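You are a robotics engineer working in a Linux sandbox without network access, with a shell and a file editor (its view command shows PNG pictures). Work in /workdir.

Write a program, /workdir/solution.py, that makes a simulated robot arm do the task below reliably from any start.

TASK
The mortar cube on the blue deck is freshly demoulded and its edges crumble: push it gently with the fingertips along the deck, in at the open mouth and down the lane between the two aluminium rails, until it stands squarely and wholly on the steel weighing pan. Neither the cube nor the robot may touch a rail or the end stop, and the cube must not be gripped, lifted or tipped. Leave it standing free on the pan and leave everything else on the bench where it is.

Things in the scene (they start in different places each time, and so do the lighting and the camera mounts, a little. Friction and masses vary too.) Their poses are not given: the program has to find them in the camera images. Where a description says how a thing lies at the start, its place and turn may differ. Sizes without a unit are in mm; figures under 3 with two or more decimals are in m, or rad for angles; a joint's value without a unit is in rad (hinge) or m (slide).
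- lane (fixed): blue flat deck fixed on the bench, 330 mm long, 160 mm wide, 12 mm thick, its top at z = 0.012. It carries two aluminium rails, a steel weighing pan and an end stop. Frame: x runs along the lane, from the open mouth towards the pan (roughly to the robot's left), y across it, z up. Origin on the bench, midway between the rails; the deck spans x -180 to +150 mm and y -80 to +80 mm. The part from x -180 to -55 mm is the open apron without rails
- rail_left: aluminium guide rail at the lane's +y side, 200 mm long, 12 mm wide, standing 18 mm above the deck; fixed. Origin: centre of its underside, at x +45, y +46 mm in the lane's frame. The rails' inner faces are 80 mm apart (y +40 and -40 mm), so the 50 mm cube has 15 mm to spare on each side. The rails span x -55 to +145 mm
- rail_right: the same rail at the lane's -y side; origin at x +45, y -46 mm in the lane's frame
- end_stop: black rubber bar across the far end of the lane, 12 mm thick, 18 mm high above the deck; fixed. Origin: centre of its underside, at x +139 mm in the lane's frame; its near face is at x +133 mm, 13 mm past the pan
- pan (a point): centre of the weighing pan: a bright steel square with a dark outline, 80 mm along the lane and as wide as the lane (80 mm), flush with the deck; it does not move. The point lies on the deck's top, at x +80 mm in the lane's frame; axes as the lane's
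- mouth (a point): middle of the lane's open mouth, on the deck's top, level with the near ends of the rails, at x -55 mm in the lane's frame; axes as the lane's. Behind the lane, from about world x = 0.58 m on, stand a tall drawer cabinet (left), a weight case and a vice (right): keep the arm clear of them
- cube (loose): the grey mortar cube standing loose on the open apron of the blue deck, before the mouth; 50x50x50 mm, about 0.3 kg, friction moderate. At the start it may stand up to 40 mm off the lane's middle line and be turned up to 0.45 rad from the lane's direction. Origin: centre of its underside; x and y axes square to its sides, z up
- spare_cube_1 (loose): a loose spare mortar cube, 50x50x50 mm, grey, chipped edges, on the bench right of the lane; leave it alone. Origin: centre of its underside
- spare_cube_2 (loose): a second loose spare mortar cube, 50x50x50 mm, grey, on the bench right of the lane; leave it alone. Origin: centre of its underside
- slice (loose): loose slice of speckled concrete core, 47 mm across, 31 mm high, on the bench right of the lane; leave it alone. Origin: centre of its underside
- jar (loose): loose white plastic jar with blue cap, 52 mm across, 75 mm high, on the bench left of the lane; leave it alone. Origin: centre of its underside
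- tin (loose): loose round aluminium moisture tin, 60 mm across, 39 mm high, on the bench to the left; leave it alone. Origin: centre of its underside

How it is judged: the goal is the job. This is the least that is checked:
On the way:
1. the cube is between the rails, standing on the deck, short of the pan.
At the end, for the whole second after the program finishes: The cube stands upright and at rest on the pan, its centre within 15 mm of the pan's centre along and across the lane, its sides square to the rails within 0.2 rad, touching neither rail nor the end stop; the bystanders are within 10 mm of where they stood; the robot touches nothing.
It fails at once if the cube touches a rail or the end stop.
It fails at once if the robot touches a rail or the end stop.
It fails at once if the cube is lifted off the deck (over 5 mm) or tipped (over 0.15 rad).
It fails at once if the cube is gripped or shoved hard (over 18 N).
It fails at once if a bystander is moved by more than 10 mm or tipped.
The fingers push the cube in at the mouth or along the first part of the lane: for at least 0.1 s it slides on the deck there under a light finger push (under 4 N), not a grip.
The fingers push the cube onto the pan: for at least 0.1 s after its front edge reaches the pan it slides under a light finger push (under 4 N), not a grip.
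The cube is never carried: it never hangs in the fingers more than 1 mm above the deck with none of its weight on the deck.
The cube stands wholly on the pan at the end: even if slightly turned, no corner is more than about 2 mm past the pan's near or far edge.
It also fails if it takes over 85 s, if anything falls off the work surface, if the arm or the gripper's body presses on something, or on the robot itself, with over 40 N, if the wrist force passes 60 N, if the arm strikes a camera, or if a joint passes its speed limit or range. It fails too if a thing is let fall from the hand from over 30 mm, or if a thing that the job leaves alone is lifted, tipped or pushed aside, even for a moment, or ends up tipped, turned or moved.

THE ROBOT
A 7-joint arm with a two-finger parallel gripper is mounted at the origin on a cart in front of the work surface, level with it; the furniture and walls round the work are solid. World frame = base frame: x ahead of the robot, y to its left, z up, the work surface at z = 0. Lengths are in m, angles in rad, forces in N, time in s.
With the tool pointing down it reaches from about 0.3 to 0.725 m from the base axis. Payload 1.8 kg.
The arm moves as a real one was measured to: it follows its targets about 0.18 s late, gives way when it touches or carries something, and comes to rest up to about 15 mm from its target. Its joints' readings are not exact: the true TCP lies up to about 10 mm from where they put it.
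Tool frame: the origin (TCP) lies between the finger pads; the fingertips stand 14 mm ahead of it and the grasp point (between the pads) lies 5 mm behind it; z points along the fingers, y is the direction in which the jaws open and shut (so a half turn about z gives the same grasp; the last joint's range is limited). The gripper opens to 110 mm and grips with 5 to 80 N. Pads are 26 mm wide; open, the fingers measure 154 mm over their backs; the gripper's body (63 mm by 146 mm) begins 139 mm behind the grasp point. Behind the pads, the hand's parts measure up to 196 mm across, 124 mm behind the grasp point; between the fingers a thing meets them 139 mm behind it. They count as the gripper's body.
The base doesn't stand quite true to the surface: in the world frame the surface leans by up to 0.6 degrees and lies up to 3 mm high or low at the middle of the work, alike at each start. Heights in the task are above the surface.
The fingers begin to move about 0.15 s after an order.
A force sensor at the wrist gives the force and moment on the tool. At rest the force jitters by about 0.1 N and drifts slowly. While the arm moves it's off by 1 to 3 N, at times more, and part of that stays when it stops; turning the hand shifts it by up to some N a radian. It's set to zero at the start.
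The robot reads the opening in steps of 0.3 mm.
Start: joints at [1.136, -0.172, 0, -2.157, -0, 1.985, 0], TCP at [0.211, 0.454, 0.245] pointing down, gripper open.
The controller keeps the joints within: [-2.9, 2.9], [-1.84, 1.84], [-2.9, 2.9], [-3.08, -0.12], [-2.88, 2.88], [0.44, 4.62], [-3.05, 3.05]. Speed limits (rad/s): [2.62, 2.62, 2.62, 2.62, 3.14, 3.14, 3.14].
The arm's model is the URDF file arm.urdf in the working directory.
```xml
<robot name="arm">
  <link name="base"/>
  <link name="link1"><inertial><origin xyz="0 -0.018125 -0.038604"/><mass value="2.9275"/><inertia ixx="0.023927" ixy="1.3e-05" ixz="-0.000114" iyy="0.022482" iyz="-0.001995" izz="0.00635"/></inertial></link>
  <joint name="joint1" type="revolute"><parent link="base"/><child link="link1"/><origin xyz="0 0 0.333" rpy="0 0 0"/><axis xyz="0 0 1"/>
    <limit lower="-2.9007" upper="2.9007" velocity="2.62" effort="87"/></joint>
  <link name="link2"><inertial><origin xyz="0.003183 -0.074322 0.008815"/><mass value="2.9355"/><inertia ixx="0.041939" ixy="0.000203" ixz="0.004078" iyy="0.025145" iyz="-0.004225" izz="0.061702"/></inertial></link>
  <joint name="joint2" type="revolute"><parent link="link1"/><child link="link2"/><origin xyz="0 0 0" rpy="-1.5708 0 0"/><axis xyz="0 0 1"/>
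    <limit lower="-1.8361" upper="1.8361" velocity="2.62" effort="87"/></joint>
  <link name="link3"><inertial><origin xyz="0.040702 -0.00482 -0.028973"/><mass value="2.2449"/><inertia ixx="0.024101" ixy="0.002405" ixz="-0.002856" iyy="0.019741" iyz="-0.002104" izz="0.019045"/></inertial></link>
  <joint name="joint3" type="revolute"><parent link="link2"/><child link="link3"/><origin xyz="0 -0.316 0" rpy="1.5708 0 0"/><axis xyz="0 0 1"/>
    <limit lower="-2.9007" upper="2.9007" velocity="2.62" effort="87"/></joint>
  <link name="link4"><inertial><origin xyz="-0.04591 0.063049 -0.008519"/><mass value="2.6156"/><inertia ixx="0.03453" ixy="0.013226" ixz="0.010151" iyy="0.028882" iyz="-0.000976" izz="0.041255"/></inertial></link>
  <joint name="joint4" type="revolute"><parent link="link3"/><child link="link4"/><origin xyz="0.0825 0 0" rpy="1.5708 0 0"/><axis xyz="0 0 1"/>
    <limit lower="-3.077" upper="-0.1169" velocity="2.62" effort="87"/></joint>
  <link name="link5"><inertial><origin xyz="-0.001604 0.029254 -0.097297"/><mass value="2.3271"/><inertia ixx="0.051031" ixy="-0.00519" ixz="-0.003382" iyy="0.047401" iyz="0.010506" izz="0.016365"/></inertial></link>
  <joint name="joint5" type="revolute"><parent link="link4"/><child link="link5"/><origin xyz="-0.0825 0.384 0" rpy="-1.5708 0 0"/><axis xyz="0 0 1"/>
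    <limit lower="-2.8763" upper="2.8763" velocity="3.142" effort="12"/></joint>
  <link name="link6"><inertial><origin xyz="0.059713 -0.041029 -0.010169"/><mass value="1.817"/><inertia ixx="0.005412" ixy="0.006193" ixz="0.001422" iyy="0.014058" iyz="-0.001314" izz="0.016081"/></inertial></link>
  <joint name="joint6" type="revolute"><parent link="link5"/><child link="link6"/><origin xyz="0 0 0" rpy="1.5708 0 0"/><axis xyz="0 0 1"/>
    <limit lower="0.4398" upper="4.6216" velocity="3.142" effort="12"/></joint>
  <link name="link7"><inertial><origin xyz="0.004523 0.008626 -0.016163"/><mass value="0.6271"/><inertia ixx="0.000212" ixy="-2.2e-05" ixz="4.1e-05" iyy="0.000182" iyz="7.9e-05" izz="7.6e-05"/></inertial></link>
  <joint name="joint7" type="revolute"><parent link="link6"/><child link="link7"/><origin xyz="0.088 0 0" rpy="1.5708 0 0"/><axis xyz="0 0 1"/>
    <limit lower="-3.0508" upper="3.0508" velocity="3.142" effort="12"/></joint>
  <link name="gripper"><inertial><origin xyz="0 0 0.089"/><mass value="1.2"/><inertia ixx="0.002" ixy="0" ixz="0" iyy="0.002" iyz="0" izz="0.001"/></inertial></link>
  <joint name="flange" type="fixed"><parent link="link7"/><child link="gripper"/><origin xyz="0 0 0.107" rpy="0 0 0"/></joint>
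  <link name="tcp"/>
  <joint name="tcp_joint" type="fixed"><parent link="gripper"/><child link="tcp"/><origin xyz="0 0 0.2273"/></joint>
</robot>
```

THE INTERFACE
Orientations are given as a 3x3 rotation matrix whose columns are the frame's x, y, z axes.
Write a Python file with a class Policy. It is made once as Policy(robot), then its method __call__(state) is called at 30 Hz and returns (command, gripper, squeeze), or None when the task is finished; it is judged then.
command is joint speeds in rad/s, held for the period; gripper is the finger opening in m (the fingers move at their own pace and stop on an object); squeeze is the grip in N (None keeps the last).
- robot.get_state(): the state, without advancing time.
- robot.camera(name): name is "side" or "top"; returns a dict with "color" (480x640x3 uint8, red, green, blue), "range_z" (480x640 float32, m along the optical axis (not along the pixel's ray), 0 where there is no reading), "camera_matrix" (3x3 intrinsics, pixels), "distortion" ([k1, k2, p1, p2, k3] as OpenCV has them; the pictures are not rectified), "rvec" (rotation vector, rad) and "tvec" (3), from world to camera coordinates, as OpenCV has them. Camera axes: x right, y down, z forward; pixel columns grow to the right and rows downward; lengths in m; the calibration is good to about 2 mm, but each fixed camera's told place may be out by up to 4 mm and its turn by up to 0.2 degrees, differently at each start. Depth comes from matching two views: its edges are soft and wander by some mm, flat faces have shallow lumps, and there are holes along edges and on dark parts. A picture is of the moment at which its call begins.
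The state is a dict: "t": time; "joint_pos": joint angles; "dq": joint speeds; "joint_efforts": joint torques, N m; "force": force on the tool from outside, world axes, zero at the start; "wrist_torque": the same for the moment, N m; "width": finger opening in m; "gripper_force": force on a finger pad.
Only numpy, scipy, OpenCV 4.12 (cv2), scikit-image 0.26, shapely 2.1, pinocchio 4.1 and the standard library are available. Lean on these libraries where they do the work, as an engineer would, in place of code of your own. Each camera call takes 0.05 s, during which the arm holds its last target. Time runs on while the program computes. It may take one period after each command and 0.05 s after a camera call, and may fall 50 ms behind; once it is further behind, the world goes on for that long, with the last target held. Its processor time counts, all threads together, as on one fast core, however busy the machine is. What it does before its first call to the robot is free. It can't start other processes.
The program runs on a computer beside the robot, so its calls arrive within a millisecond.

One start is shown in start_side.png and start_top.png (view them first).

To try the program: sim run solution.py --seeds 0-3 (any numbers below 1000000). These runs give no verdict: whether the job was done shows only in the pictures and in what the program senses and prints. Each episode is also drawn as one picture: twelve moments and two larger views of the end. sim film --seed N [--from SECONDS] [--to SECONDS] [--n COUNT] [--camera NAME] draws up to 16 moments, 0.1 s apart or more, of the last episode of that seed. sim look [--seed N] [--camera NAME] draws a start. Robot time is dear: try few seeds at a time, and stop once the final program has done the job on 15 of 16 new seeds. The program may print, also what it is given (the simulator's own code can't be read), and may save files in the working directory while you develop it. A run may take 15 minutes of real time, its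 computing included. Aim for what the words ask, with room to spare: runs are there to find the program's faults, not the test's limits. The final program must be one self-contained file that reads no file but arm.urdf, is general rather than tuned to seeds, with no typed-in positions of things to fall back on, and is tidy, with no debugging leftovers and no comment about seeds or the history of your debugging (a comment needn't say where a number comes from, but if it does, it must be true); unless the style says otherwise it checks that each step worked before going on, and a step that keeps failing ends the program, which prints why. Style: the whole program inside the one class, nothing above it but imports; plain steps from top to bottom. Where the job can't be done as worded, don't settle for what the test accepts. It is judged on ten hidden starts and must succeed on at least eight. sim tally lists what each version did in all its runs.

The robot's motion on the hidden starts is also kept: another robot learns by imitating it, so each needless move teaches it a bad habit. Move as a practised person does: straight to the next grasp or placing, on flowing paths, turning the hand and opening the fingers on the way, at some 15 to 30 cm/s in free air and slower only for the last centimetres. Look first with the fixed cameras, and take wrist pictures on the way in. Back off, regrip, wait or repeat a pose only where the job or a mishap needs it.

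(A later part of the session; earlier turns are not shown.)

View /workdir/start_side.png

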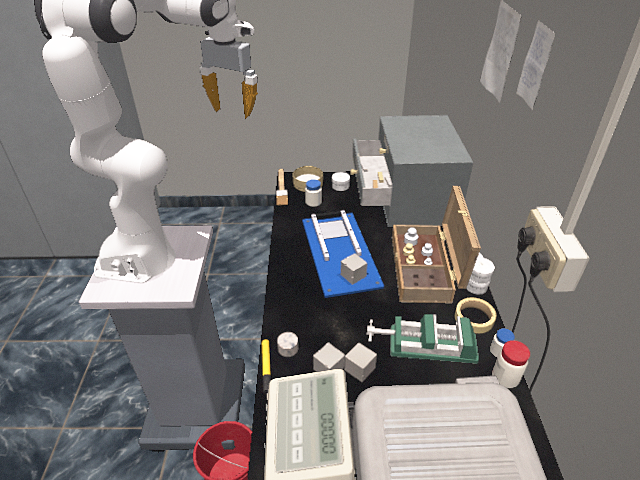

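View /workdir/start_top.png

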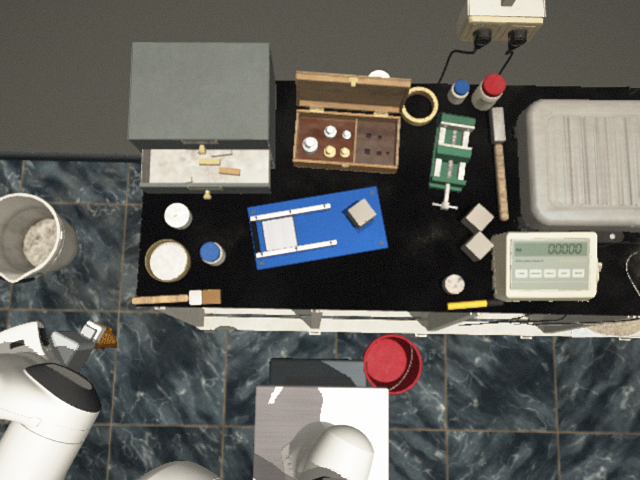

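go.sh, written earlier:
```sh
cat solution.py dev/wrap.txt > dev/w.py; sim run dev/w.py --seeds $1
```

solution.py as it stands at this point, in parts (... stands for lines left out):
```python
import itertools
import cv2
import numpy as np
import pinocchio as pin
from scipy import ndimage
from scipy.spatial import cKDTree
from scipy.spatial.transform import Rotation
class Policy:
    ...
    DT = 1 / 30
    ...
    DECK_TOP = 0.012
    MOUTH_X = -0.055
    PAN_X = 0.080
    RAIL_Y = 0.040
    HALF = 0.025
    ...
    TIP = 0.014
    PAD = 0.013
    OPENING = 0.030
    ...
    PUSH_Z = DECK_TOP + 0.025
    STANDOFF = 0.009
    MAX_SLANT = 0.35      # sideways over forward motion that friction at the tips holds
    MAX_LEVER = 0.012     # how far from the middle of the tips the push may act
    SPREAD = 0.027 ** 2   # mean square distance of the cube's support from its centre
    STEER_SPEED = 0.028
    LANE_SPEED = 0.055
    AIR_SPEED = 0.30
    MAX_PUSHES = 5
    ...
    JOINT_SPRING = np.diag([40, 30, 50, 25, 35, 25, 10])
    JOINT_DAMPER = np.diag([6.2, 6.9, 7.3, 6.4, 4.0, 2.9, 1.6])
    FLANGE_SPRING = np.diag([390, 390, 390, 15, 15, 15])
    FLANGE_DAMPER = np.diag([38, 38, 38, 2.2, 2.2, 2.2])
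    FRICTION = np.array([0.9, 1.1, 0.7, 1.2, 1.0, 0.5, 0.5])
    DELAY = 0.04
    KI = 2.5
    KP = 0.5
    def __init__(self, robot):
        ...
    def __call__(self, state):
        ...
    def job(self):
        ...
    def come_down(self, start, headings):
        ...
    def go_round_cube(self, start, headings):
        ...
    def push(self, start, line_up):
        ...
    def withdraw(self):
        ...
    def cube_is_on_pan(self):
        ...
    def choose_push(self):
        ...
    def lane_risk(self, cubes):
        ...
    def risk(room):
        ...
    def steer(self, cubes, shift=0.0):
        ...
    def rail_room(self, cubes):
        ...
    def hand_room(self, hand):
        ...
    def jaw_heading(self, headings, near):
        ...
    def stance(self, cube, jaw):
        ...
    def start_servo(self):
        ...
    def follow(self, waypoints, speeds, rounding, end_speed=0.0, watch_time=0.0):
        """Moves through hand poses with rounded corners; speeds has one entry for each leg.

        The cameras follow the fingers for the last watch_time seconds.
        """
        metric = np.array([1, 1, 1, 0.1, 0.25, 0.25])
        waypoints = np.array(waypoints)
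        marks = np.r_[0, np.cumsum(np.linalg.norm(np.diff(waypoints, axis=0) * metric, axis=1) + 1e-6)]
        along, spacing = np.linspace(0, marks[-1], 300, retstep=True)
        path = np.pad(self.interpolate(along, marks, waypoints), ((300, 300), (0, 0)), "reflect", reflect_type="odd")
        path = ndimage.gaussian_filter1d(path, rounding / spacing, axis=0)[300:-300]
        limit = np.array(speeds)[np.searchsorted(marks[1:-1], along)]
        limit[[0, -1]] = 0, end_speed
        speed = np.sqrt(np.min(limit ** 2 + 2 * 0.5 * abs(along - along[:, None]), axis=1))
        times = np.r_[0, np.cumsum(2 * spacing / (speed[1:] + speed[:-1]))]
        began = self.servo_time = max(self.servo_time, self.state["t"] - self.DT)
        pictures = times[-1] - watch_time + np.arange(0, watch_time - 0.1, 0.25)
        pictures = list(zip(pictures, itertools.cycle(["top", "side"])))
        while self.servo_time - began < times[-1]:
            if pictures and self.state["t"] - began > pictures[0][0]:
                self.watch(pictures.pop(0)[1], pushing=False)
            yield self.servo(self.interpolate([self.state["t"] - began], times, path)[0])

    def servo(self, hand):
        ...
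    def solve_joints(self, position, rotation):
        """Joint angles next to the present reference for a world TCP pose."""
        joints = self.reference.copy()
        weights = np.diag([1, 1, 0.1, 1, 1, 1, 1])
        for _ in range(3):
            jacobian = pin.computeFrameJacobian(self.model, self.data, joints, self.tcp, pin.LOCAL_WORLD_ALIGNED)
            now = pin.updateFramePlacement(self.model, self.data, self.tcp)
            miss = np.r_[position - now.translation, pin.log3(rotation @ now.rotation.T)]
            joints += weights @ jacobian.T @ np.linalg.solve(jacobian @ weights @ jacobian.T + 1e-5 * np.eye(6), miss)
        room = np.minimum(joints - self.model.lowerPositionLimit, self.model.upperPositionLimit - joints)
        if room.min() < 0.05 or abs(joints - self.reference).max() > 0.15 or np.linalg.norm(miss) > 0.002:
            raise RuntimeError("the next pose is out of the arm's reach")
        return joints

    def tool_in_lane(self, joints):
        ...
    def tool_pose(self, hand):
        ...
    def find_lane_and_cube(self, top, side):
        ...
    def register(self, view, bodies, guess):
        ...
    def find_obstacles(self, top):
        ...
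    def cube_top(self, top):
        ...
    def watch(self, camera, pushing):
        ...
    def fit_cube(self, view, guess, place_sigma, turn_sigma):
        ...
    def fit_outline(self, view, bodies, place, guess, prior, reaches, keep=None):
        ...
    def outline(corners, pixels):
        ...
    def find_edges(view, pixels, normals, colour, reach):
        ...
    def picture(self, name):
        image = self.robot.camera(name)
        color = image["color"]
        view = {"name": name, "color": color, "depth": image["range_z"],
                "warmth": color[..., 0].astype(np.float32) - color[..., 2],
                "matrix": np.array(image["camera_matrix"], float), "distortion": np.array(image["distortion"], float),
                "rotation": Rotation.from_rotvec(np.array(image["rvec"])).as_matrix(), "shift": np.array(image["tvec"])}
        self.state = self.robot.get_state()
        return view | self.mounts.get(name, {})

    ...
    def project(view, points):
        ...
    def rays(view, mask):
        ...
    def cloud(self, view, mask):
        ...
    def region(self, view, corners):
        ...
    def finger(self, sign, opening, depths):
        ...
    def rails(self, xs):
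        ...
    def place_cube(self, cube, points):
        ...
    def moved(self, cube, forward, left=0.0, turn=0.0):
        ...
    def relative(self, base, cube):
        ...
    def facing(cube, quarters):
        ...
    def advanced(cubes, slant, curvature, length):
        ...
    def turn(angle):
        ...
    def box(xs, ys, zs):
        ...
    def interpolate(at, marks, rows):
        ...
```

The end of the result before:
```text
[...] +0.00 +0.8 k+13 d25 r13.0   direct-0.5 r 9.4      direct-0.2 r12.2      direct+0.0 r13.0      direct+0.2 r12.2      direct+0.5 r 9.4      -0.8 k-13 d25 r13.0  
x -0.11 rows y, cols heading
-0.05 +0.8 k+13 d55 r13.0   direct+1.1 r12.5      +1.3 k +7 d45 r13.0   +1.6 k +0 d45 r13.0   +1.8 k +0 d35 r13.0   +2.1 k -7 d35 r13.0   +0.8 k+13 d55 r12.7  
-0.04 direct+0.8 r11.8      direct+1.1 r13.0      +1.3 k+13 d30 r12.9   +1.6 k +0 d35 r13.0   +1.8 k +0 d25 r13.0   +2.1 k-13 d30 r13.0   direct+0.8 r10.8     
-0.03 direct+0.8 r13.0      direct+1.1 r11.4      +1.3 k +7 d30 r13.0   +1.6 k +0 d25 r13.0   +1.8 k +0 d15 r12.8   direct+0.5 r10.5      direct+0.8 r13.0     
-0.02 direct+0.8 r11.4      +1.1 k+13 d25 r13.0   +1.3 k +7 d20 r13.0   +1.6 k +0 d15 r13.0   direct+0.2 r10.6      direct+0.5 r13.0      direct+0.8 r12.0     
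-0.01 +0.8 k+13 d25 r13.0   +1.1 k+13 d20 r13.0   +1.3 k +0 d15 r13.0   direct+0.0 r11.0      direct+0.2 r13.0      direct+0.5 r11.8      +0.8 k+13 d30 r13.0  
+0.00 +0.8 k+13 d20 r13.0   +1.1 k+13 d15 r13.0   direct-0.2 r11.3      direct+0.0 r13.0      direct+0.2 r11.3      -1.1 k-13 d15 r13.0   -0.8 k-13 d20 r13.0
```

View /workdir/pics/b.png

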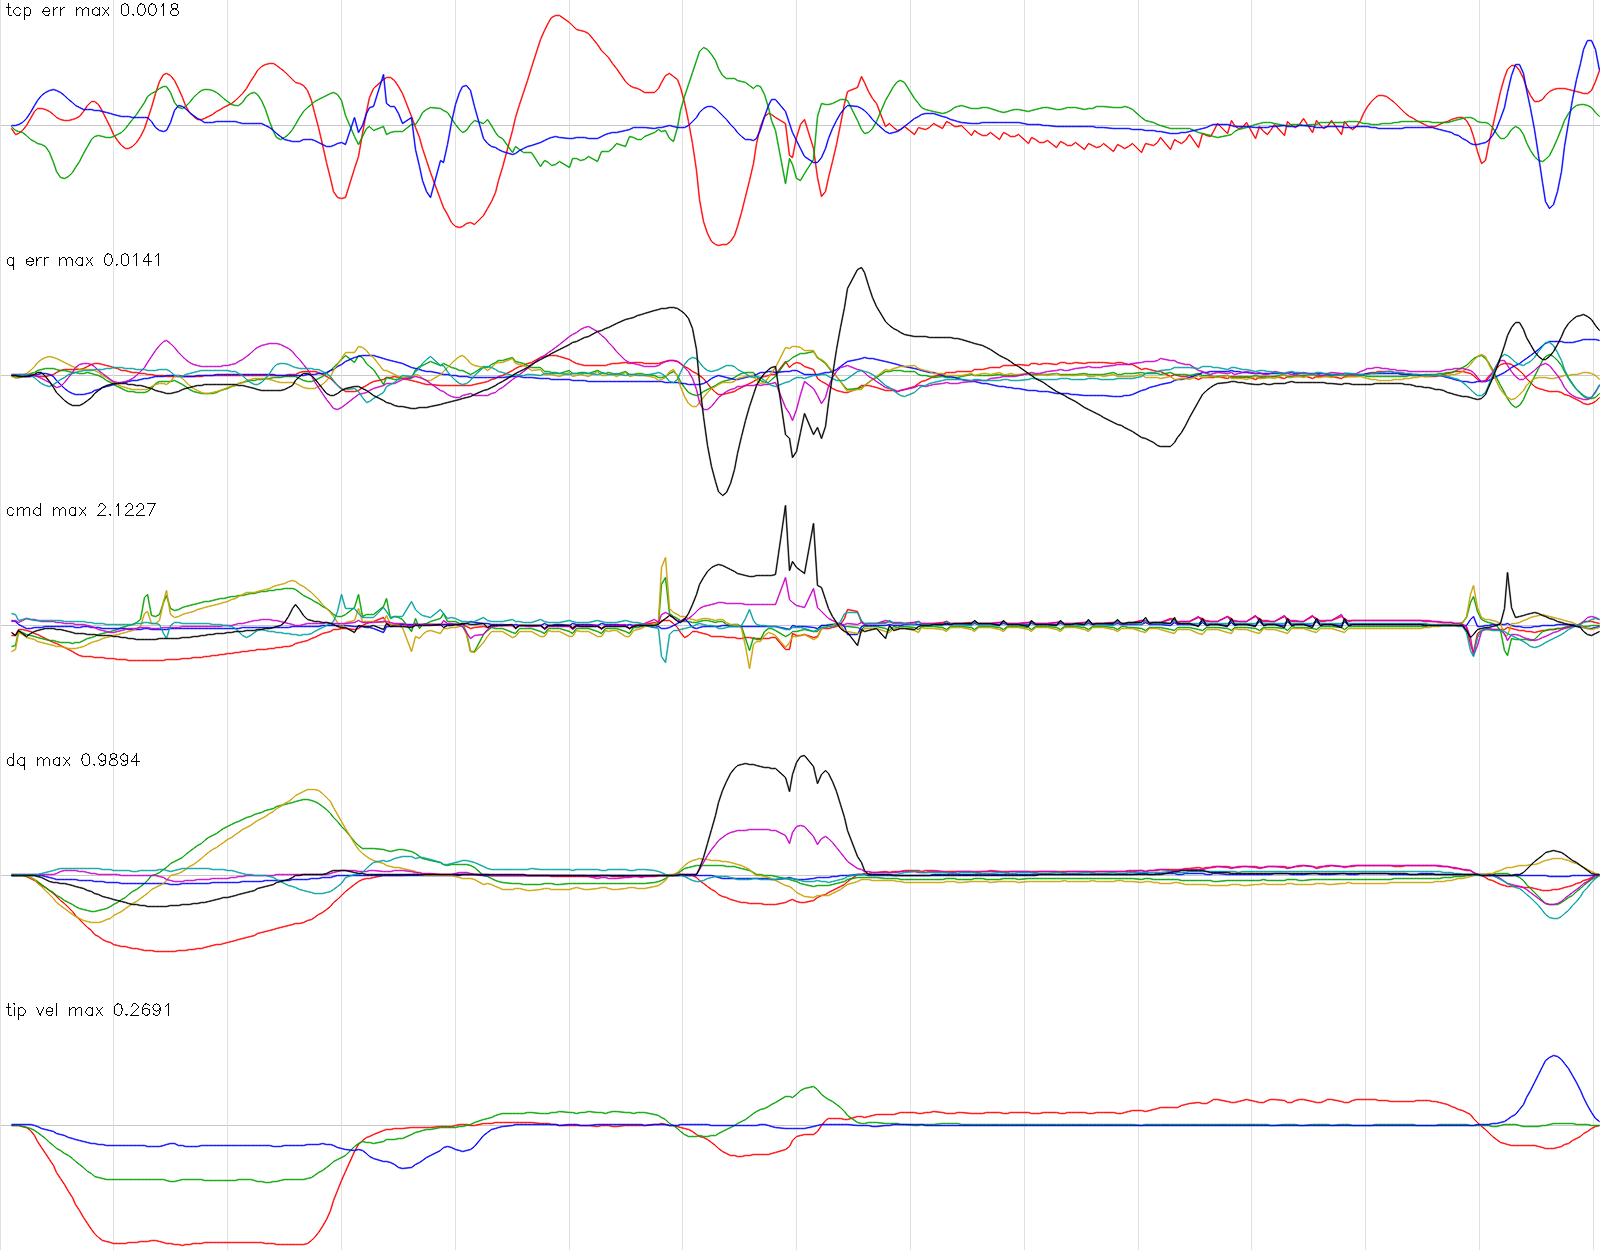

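```bash
cd /workdir; python3 - <<'E'
s=open('solution.py').read()
s=s.replace('''        began = self.servo_time =''','''        self.state = self.robot.get_state()
        began = self.servo_time =''').replace(".max() > 0.15 or",".max() > 0.4 or")
open('solution.py','w').write(s)
s=open('dev/wrap.txt').read()
s=s.replace("s.tool_in_lane(s.expected)","s.tool_in_lane(s.expected-s.velocity*.057)").replace("exp=s.expected.copy()","exp=s.expected-s.velocity*.057").replace("        out=super().__call__(st)\n","        out=super().__call__(st); st=s.state\n")
open('dev/wrap.txt','w').write(s)
E
bash dev/go.sh 4-5 | cut -c1-170;bash dev/go.sh 7 | cut -c1-170
```

```text
seed 4: ran (12.08 s)
  peaks (forces smoothed over 0.04 s; joint_speed as a share of its limit): {'wrist_N': 1.52, 'joint_speed': 0.32}
  printed:
    plan [499.5  84.3  -3.1] 1.48 [-132.5   21.8 -788.1] None room inf rail 11.7
    2.6 top [27] err [ 4.7  2.8 -0.4] tip [-139.4   51.6  115.8]
    2.85 side [26] err [ 4.5  2.  -5. ] tip [-152.4   48.6   95.6]
    3.1 top [30] err [ 4.2  2.2 -4.9] tip [-162.4   52.3   74.4]
    3.35 side [23] err [ 4.1  2.2 -5.1] tip [-165.7   56.5   55.6]
    3.73 top [28, 54] err [ 4.1  2.6 -5.2] tip [-165.1   55.1   36.4] cube [-132.5   21.9 -789.8] slip [0. 0. 0.] rail 45.9
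    3.98 top [30, 54] err [ 3.8  3.  -5.2] tip [-161.1   54.1   31.4] cube [-132.4   21.7 -789. ] slip [0. 0. 0.] rail 45.8
    4.23 top [28, 49] err [ 3.6  3.2 -5.2] tip [-157.6   48.2   33.5] cube [-131.4   20.5 -794.5] slip [  0.4  -0.3 -16. ] rail 45.6
    4.48 top [30, 50] err [ 3.3  3.4 -5.2] tip [-155.6   40.9   32.7] cube [-126.8   15.7 -707.6] slip [  0.7  -0.6 -30.7] rail 42.4
    4.73 top [33, 47] err [ 3.6  3.6 -5.2] tip [-151.6   32.5   32. ] cube [-120.9   10.1 -596.4] slip [  0.7  -1.1 -34.3] rail 38.9
    4.98 top [36, 48] err [ 3.7  3.4 -5.2] tip [-146.8   25.8   31.9] cube [-114.7    6.5 -509.3] slip [  0.5  -1.3 -37.5] rail 35.0
    5.23 top [40, 48] err [ 3.8  3.4 -5.2] tip [-141.1   20.4   31.7] cube [-108.     3.7 -435.9] slip [  0.3  -1.5 -41.2] rail 31.2
    5.48 top [37, 49] err [ 3.6  3.4 -5.2] tip [-135.3   16.2   31.3] cube [-101.1    1.8 -369.5] slip [  0.2  -1.6 -43. ] rail 27.6
    5.73 top [37, 49] err [ 3.4  3.3 -5.2] tip [-129.2   12.6   31.2] cube [ -94.3    0.5 -305.9] slip [  0.1  -1.7 -44.4] rail 24.5
    5.98 top [41, 49] err [ 3.5  3.3 -5.3] tip [-122.4    9.4   31.1] cube [ -87.    -0.5 -235.8] slip [  0.1  -1.8 -41.2] rail 16.4
    6.23 top [41, 48] err [ 3.4  3.2 -5.3] tip [-115.6    6.9   31. ] cube [ -79.7   -0.9 -178. ] slip [  0.   -2.  -41.3] rail 11.1
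    6.48 top [42, 50] err [ 3.2  3.2 -5.4] tip [-108.6    5.6   31.2] cube [ -72.5   -0.5 -124.1] slip [  0.   -2.2 -37.8] rail 11.6
    6.73 top [43, 51] err [ 3.2  3.2 -5.4] tip [-100.1    4.3   31.7] cube [-63.8  -0.1 -77.7] slip [ -0.   -2.2 -33. ] rail 13.0
    6.98 top [45, 49] err [ 3.3  3.1 -5.4] tip [-89.2   3.   32.3] cube [-53.1   0.  -54.3] slip [ -0.2  -2.2 -37.3] rail 13.7
    7.23 top [45, 50] err [ 3.3  3.2 -5.5] tip [-76.    2.   32.6] cube [-40.1  -0.  -31.4] slip [ -0.3  -2.1 -39.8] rail 14.2
    7.48 top [45, 50] err [ 3.1  3.2 -5.6] tip [-62.6   1.7  31.8] cube [-26.8   0.3  -7.7] slip [ -0.4  -2.1 -34.7] rail 14.6
    7.73 top [45, 49] err [ 2.9  3.2 -5.6] tip [-49.2   1.6  31.3] cube [-13.4   0.4 -13.1] slip [ -0.5  -2.  -39. ] rail 14.3
    7.98 top [45, 49] err [ 2.7  3.1 -5.7] tip [-35.2   1.7  30.8] cube [ 0.5  0.8 -8.6] slip [ -0.5  -1.9 -40.4] rail 14.0
    8.23 top [45, 35] err [ 2.5  3.2 -5.9] tip [-21.7   1.6  30. ] cube [13.7  0.7 -7.5] slip [ -0.7  -1.9 -42.2] rail 14.1
    8.48 top [44, 28] err [ 2.4  3.2 -6. ] tip [-7.9  1.1 29.3] cube [27.2  0.5  9.5] slip [ -0.8  -1.8 -34.5] rail 14.2
    The cube stands on the pan.
    saved 4995 t 10.7 cube [82.6  3.  -1.9]
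seed 5: ran (13.93 s, 0.07 s of it while the program computed)
  peaks (forces smoothed over 0.04 s; joint_speed as a share of its limit): {'wrist_N': 1.29, 'joint_speed': 0.54}
  printed:
    plan [569.6 -27.4  -4.1] 1.56 [-107.     2.3 -834.5] (np.float64(-13.168724279835393), np.float64(0.019999999999999997)) room inf rail 0.0
    3.33 top [23] err [ 7.   0.4 -1. ] tip [-110.9   30.4  115.3]
    3.58 side [36] err [ 6.4 -1.  -6. ] tip [-124.4   27.1   95.1]
    3.83 top [26] err [ 6.4 -0.5 -6.2] tip [-135.5   32.9   74.4]
    4.08 side [30] err [ 6.2 -0.7 -6.6] tip [-138.3   38.    56. ]
    4.47 top [26, 56] err [ 6.3 -0.1 -6.8] tip [-139.    37.9   36.6] cube [-107.6    2.5 -829.5] slip [0. 0. 0.] rail 39.1
    4.72 top [23, 55] err [ 6.3  0.1 -6.9] tip [-133.8   35.2   31.6] cube [-107.4    2.4 -825.8] slip [0. 0. 0.] rail 39.0
    4.97 top [23, 49] err [ 6.1  0.4 -6.9] tip [-130.    30.7   33.5] cube [-106.3    0.3 -847.4] slip [ 0.5 -0.8  0.6] rail 39.4
    5.22 top [11, 41] err [ 6.1  0.4 -6.9] tip [-124.4   26.8   33.5] cube [-103.1   -4.8 -939.7] slip [ 0.4 -1.  -4.7] rail 31.8
    plan [569.6 -27.4  -4.1] 1.56 [-96.1 -13.9 507. ] None room 26.1 rail 13.0
    6.37 top [10] err [ 6.1  0.4 -6.9] tip [-148.2    6.3   33. ]
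    6.62 side [39] err [ 5.4 -0.6 -7.5] tip [-152.1  -15.8   31.3]
    7.0 top [28, 57] err [ 7.3 -0.6 -8.9] tip [-136.   -37.9   31.3] cube [  -95.6   -13.5 -1089. ] slip [0. 0. 0.] rail 17.4
    7.25 top [27, 54] err [ 7.4 -0.6 -8.9] tip [-131.9  -35.7   31.4] cube [  -95.6   -13.5 -1089.9] slip [0. 0. 0.] rail 17.3
    7.5 top [27, 54] err [ 7.4 -0.5 -8.9] tip [-126.5  -31.6   32. ] cube [-94.3 -12.8 475. ] slip [  0.    0.2 -14.6] rail 17.4
    7.75 top [29, 52] err [ 7.5 -0.3 -9. ] tip [-121.9  -24.7   32.1] cube [-88.3  -9.5 374.7] slip [ -0.1   0.1 -23. ] rail 15.8
    8.0 top [36, 51] err [ 7.3 -0.4 -8.9] tip [-116.7  -17.7   32.2] cube [-81.8  -6.1 275.8] slip [ -0.2  -0.  -26.9] rail 14.9
    8.25 top [35, 50] err [ 7.1 -0.3 -8.9] tip [-110.9  -12.3   32.2] cube [-75.1  -3.7 202.2] slip [ -0.2  -0.1 -27.3] rail 14.2
    8.5 top [41, 49] err [ 6.9 -0.2 -8.9] tip [-104.    -8.1   31.9] cube [-67.9  -1.7 143.2] slip [ -0.3  -0.2 -27.8] rail 13.4
    8.75 top [43, 49] err [ 6.8 -0.2 -8.8] tip [-94.9  -4.8  31.8] cube [-58.5  -0.3  99.5] slip [ -0.3  -0.2 -24.2] rail 13.0
    9.0 top [42, 49] err [ 6.7 -0.1 -8.8] tip [-83.3  -2.3  31.7] cube [-46.8   0.8  57. ] slip [ -0.2  -0.1 -23.8] rail 12.8
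    9.25 top [43, 48] err [ 6.5  0.  -8.8] tip [-69.9  -0.7  31.5] cube [-33.3   1.3  25.7] slip [ -0.2  -0.  -25.4] rail 13.0
    9.5 top [44, 48] err [ 6.4  0.  -8.8] tip [-56.2  -0.   31.3] cube [-19.3   1.5  22.6] slip [  0.   -0.  -20.1] rail 13.0
    9.75 top [44, 48] err [ 6.2  0.1 -8.8] tip [-42.8   0.3  31.2] cube [-5.9  1.7 16.5] slip [  0.1  -0.  -19.8] rail 12.9
    10.0 top [43, 48] err [ 6.1  0.2 -8.9] tip [-29.2   0.7  30.9] cube [7.8 1.7 8.1] slip [  0.2  -0.2 -23.1] rail 13.1
    10.25 top [43, 32] err [ 6.   0.3 -8.9] tip [-15.3   0.8  30.8] cube [21.1  1.8  0.1] slip [ -0.   -0.3 -27.9] rail 13.2
    10.5 top [42, 24] err [ 5.9  0.3 -8.9] tip [-0.9  0.8 30.6] cube [35.6  1.8 14.1] slip [ -0.   -0.2 -21.8] rail 12.8
    The cube stands on the pan.
    saved 5696 t 12.5 cube [76.3  5.7  7.1]
seed 4 drawn, picture: /workdir/pics/film_12_4.png
seed 5 drawn, picture: /workdir/pics/film_12_5.png
2 run
seed 7: ran (15.39 s, 0.06 s of it while the program computed)
  peaks (forces smoothed over 0.04 s; joint_speed as a share of its limit): {'wrist_N': 1.35, 'joint_speed': 0.28}
  printed:
    plan [510.9  46.8  -0.8] 1.54 [-132.   -40.  1760.7] (np.float64(0.0), np.float64(0.019999999999999997)) room inf rail -15.2
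    2.92 top [0] err [0. 0. 0.] tip [-120.8  -62.2  116.4]
    3.17 side [41] err [ 0.6  0.9 -0.7] tip [-126.5  -72.3   99.7]
    3.42 top [0] err [ 0.6  0.9 -0.7] tip [-126.1  -80.6   77.5]
    3.67 side [34] err [ 0.8  1.5 -1.1] tip [-126.2  -84.6   56. ]
    4.06 side [37, 55] err [ 0.8  1.8 -1.3] tip [-125.6  -86.3   36.8] cube [-136.9  -40.7  180.6] slip [0. 0. 0.] rail 52.8
    4.31 side [39, 47] err [ 1.2  1.5 -1.8] tip [-124.6  -81.6   33. ] cube [-137.4  -40.9  181. ] slip [0. 0. 0.] rail 53.3
    4.56 side [32, 44] err [ 1.7  1.  -2. ] tip [-123.6  -75.7   33.9] cube [-136.6  -39.3 1779.3] slip [ 0.2  3.5 10. ] rail 51.9
    4.81 side [33, 45] err [ 2.3  0.7 -2.2] tip [-123.8  -69.5   34.1] cube [-137.1  -33.  1774.3] slip [ 0.4  5.1 12.8] rail 52.6
    plan [510.9  46.8  -0.8] 1.54 [-140.8  -21.6  202.7] None room inf rail 13.0
    6.16 top [2] err [ 2.3  0.7 -2.2] tip [-174.7  -68.    33.7]
    6.41 side [41] err [ 0.2 -0.  -2.4] tip [-186.2  -53.8   32.1]
    6.79 top [41, 52] err [ 7.3 -1.2 -9. ] tip [-180.   -32.5   25.9] cube [-134.4  -23.3 1563.5] slip [0. 0. 0.] rail 54.5
    7.04 top [43, 51] err [ 7.2 -1.2 -9. ] tip [-175.4  -30.8   26.7] cube [-134.3  -23.4 1541.8] slip [0. 0. 0.] rail 54.8
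    7.29 top [43, 51] err [ 7.1 -1.3 -9. ] tip [-174.   -29.5   31.1] cube [-134.   -23.2 1547. ] slip [0. 0. 0.] rail 54.4
    7.54 top [41, 49] err [ 6.9 -1.3 -8.9] tip [-170.   -24.    31.5] cube [-131.1  -21.7   32.3] slip [  1.   -2.9 -85.9] rail 50.3
    7.79 top [40, 49] err [ 7.  -1.2 -9. ] tip [-162.1  -20.4   31.5] cube [-123.9  -18.2   61.8] slip [  1.1  -3.5 -88.3] rail 42.4
    8.04 top [44, 49] err [ 7. -1. -9.] tip [-155.9  -16.5   31.7] cube [-118.5  -15.2   81. ] slip [  0.6  -3.9 -69.6] rail 36.6
    8.29 top [45, 49] err [ 6.9 -0.9 -9. ] tip [-149.8  -13.1   31.6] cube [-112.7  -12.2   81.3] slip [  0.3  -4.  -55.5] rail 31.1
    8.54 top [44, 49] err [ 6.8 -0.8 -9. ] tip [-143.   -10.3   31.5] cube [-105.4   -9.6   82.5] slip [  0.4  -4.  -43.9] rail 24.6
    8.79 top [46, 49] err [ 6.7 -0.8 -9. ] tip [-136.5   -7.8   31.5] cube [-99.2  -7.4  67.1] slip [  0.4  -3.9 -42.8] rail 19.9
    9.04 top [45, 49] err [ 6.6 -0.7 -9. ] tip [-129.8   -5.5   31.4] cube [-92.6  -5.5  50.7] slip [  0.3  -3.9 -45.4] rail 15.7
    9.29 top [46, 49] err [ 6.6 -0.6 -9. ] tip [-123.    -3.4   31.4] cube [-85.8  -3.9  52.6] slip [  0.3  -3.9 -38.6] rail 13.2
    9.54 top [45, 49] err [ 6.5 -0.6 -9. ] tip [-116.3   -1.5   31.3] cube [-78.8  -2.6  43.1] slip [  0.4  -4.  -35.3] rail 13.5
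    9.79 top [45, 49] err [ 6.5 -0.6 -9. ] tip [-109.3   -0.    31.2] cube [-71.9  -1.2  39.2] slip [  0.5  -3.9 -30.6] rail 14.5
    10.04 top [45, 49] err [ 6.5 -0.5 -8.9] tip [-101.1    1.3   31.2] cube [-63.8  -0.4  26.6] slip [  0.5  -3.9 -30.3] rail 14.8
    10.29 top [45, 49] err [ 6.3 -0.4 -8.9] tip [-90.4   2.3  31.1] cube [-53.2   0.   23.2] slip [  0.5  -4.  -26.3] rail 14.4
    10.54 top [46, 49] err [ 6.4 -0.4 -8.9] tip [-76.9   3.   30.9] cube [-39.7   0.8  10.3] slip [  0.5  -3.8 -27.6] rail 14.0
    10.79 top [45, 51] err [ 6.4 -0.3 -8.9] tip [-62.9   3.5  30.7] cube [-26.3   1.    3.3] slip [  0.2  -3.7 -28.7] rail 13.9
    11.04 top [45, 46] err [ 6.3 -0.2 -9. ] tip [-49.3   3.7  30.4] cube [-12.5   1.   -8.1] slip [  0.3  -3.8 -34.3] rail 13.8
    11.29 top [45, 51] err [ 6.1 -0.1 -9. ] tip [-35.5   3.8  30.2] cube [ 1.2  1.  -5.3] slip [  0.2  -3.8 -33.8] rail 13.8
    11.54 top [43, 37] err [ 6.  -0.  -9.1] tip [-21.7   3.8  29.9] cube [13.8  1.   7.8] slip [ -0.4  -3.8 -25.4] rail 13.8
    11.79 top [43, 30] err [ 5.8  0.1 -9.2] tip [-7.9  3.8 29.6] cube [ 27.4   1.  -13.9] slip [ -0.8  -3.8 -34.2] rail 13.7
    The cube stands on the pan.
    saved 5109 t 14.0 cube [79.9  4.4 -9.9]
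seed 7 drawn, picture: /workdir/pics/film_13_7.png
1 run
```

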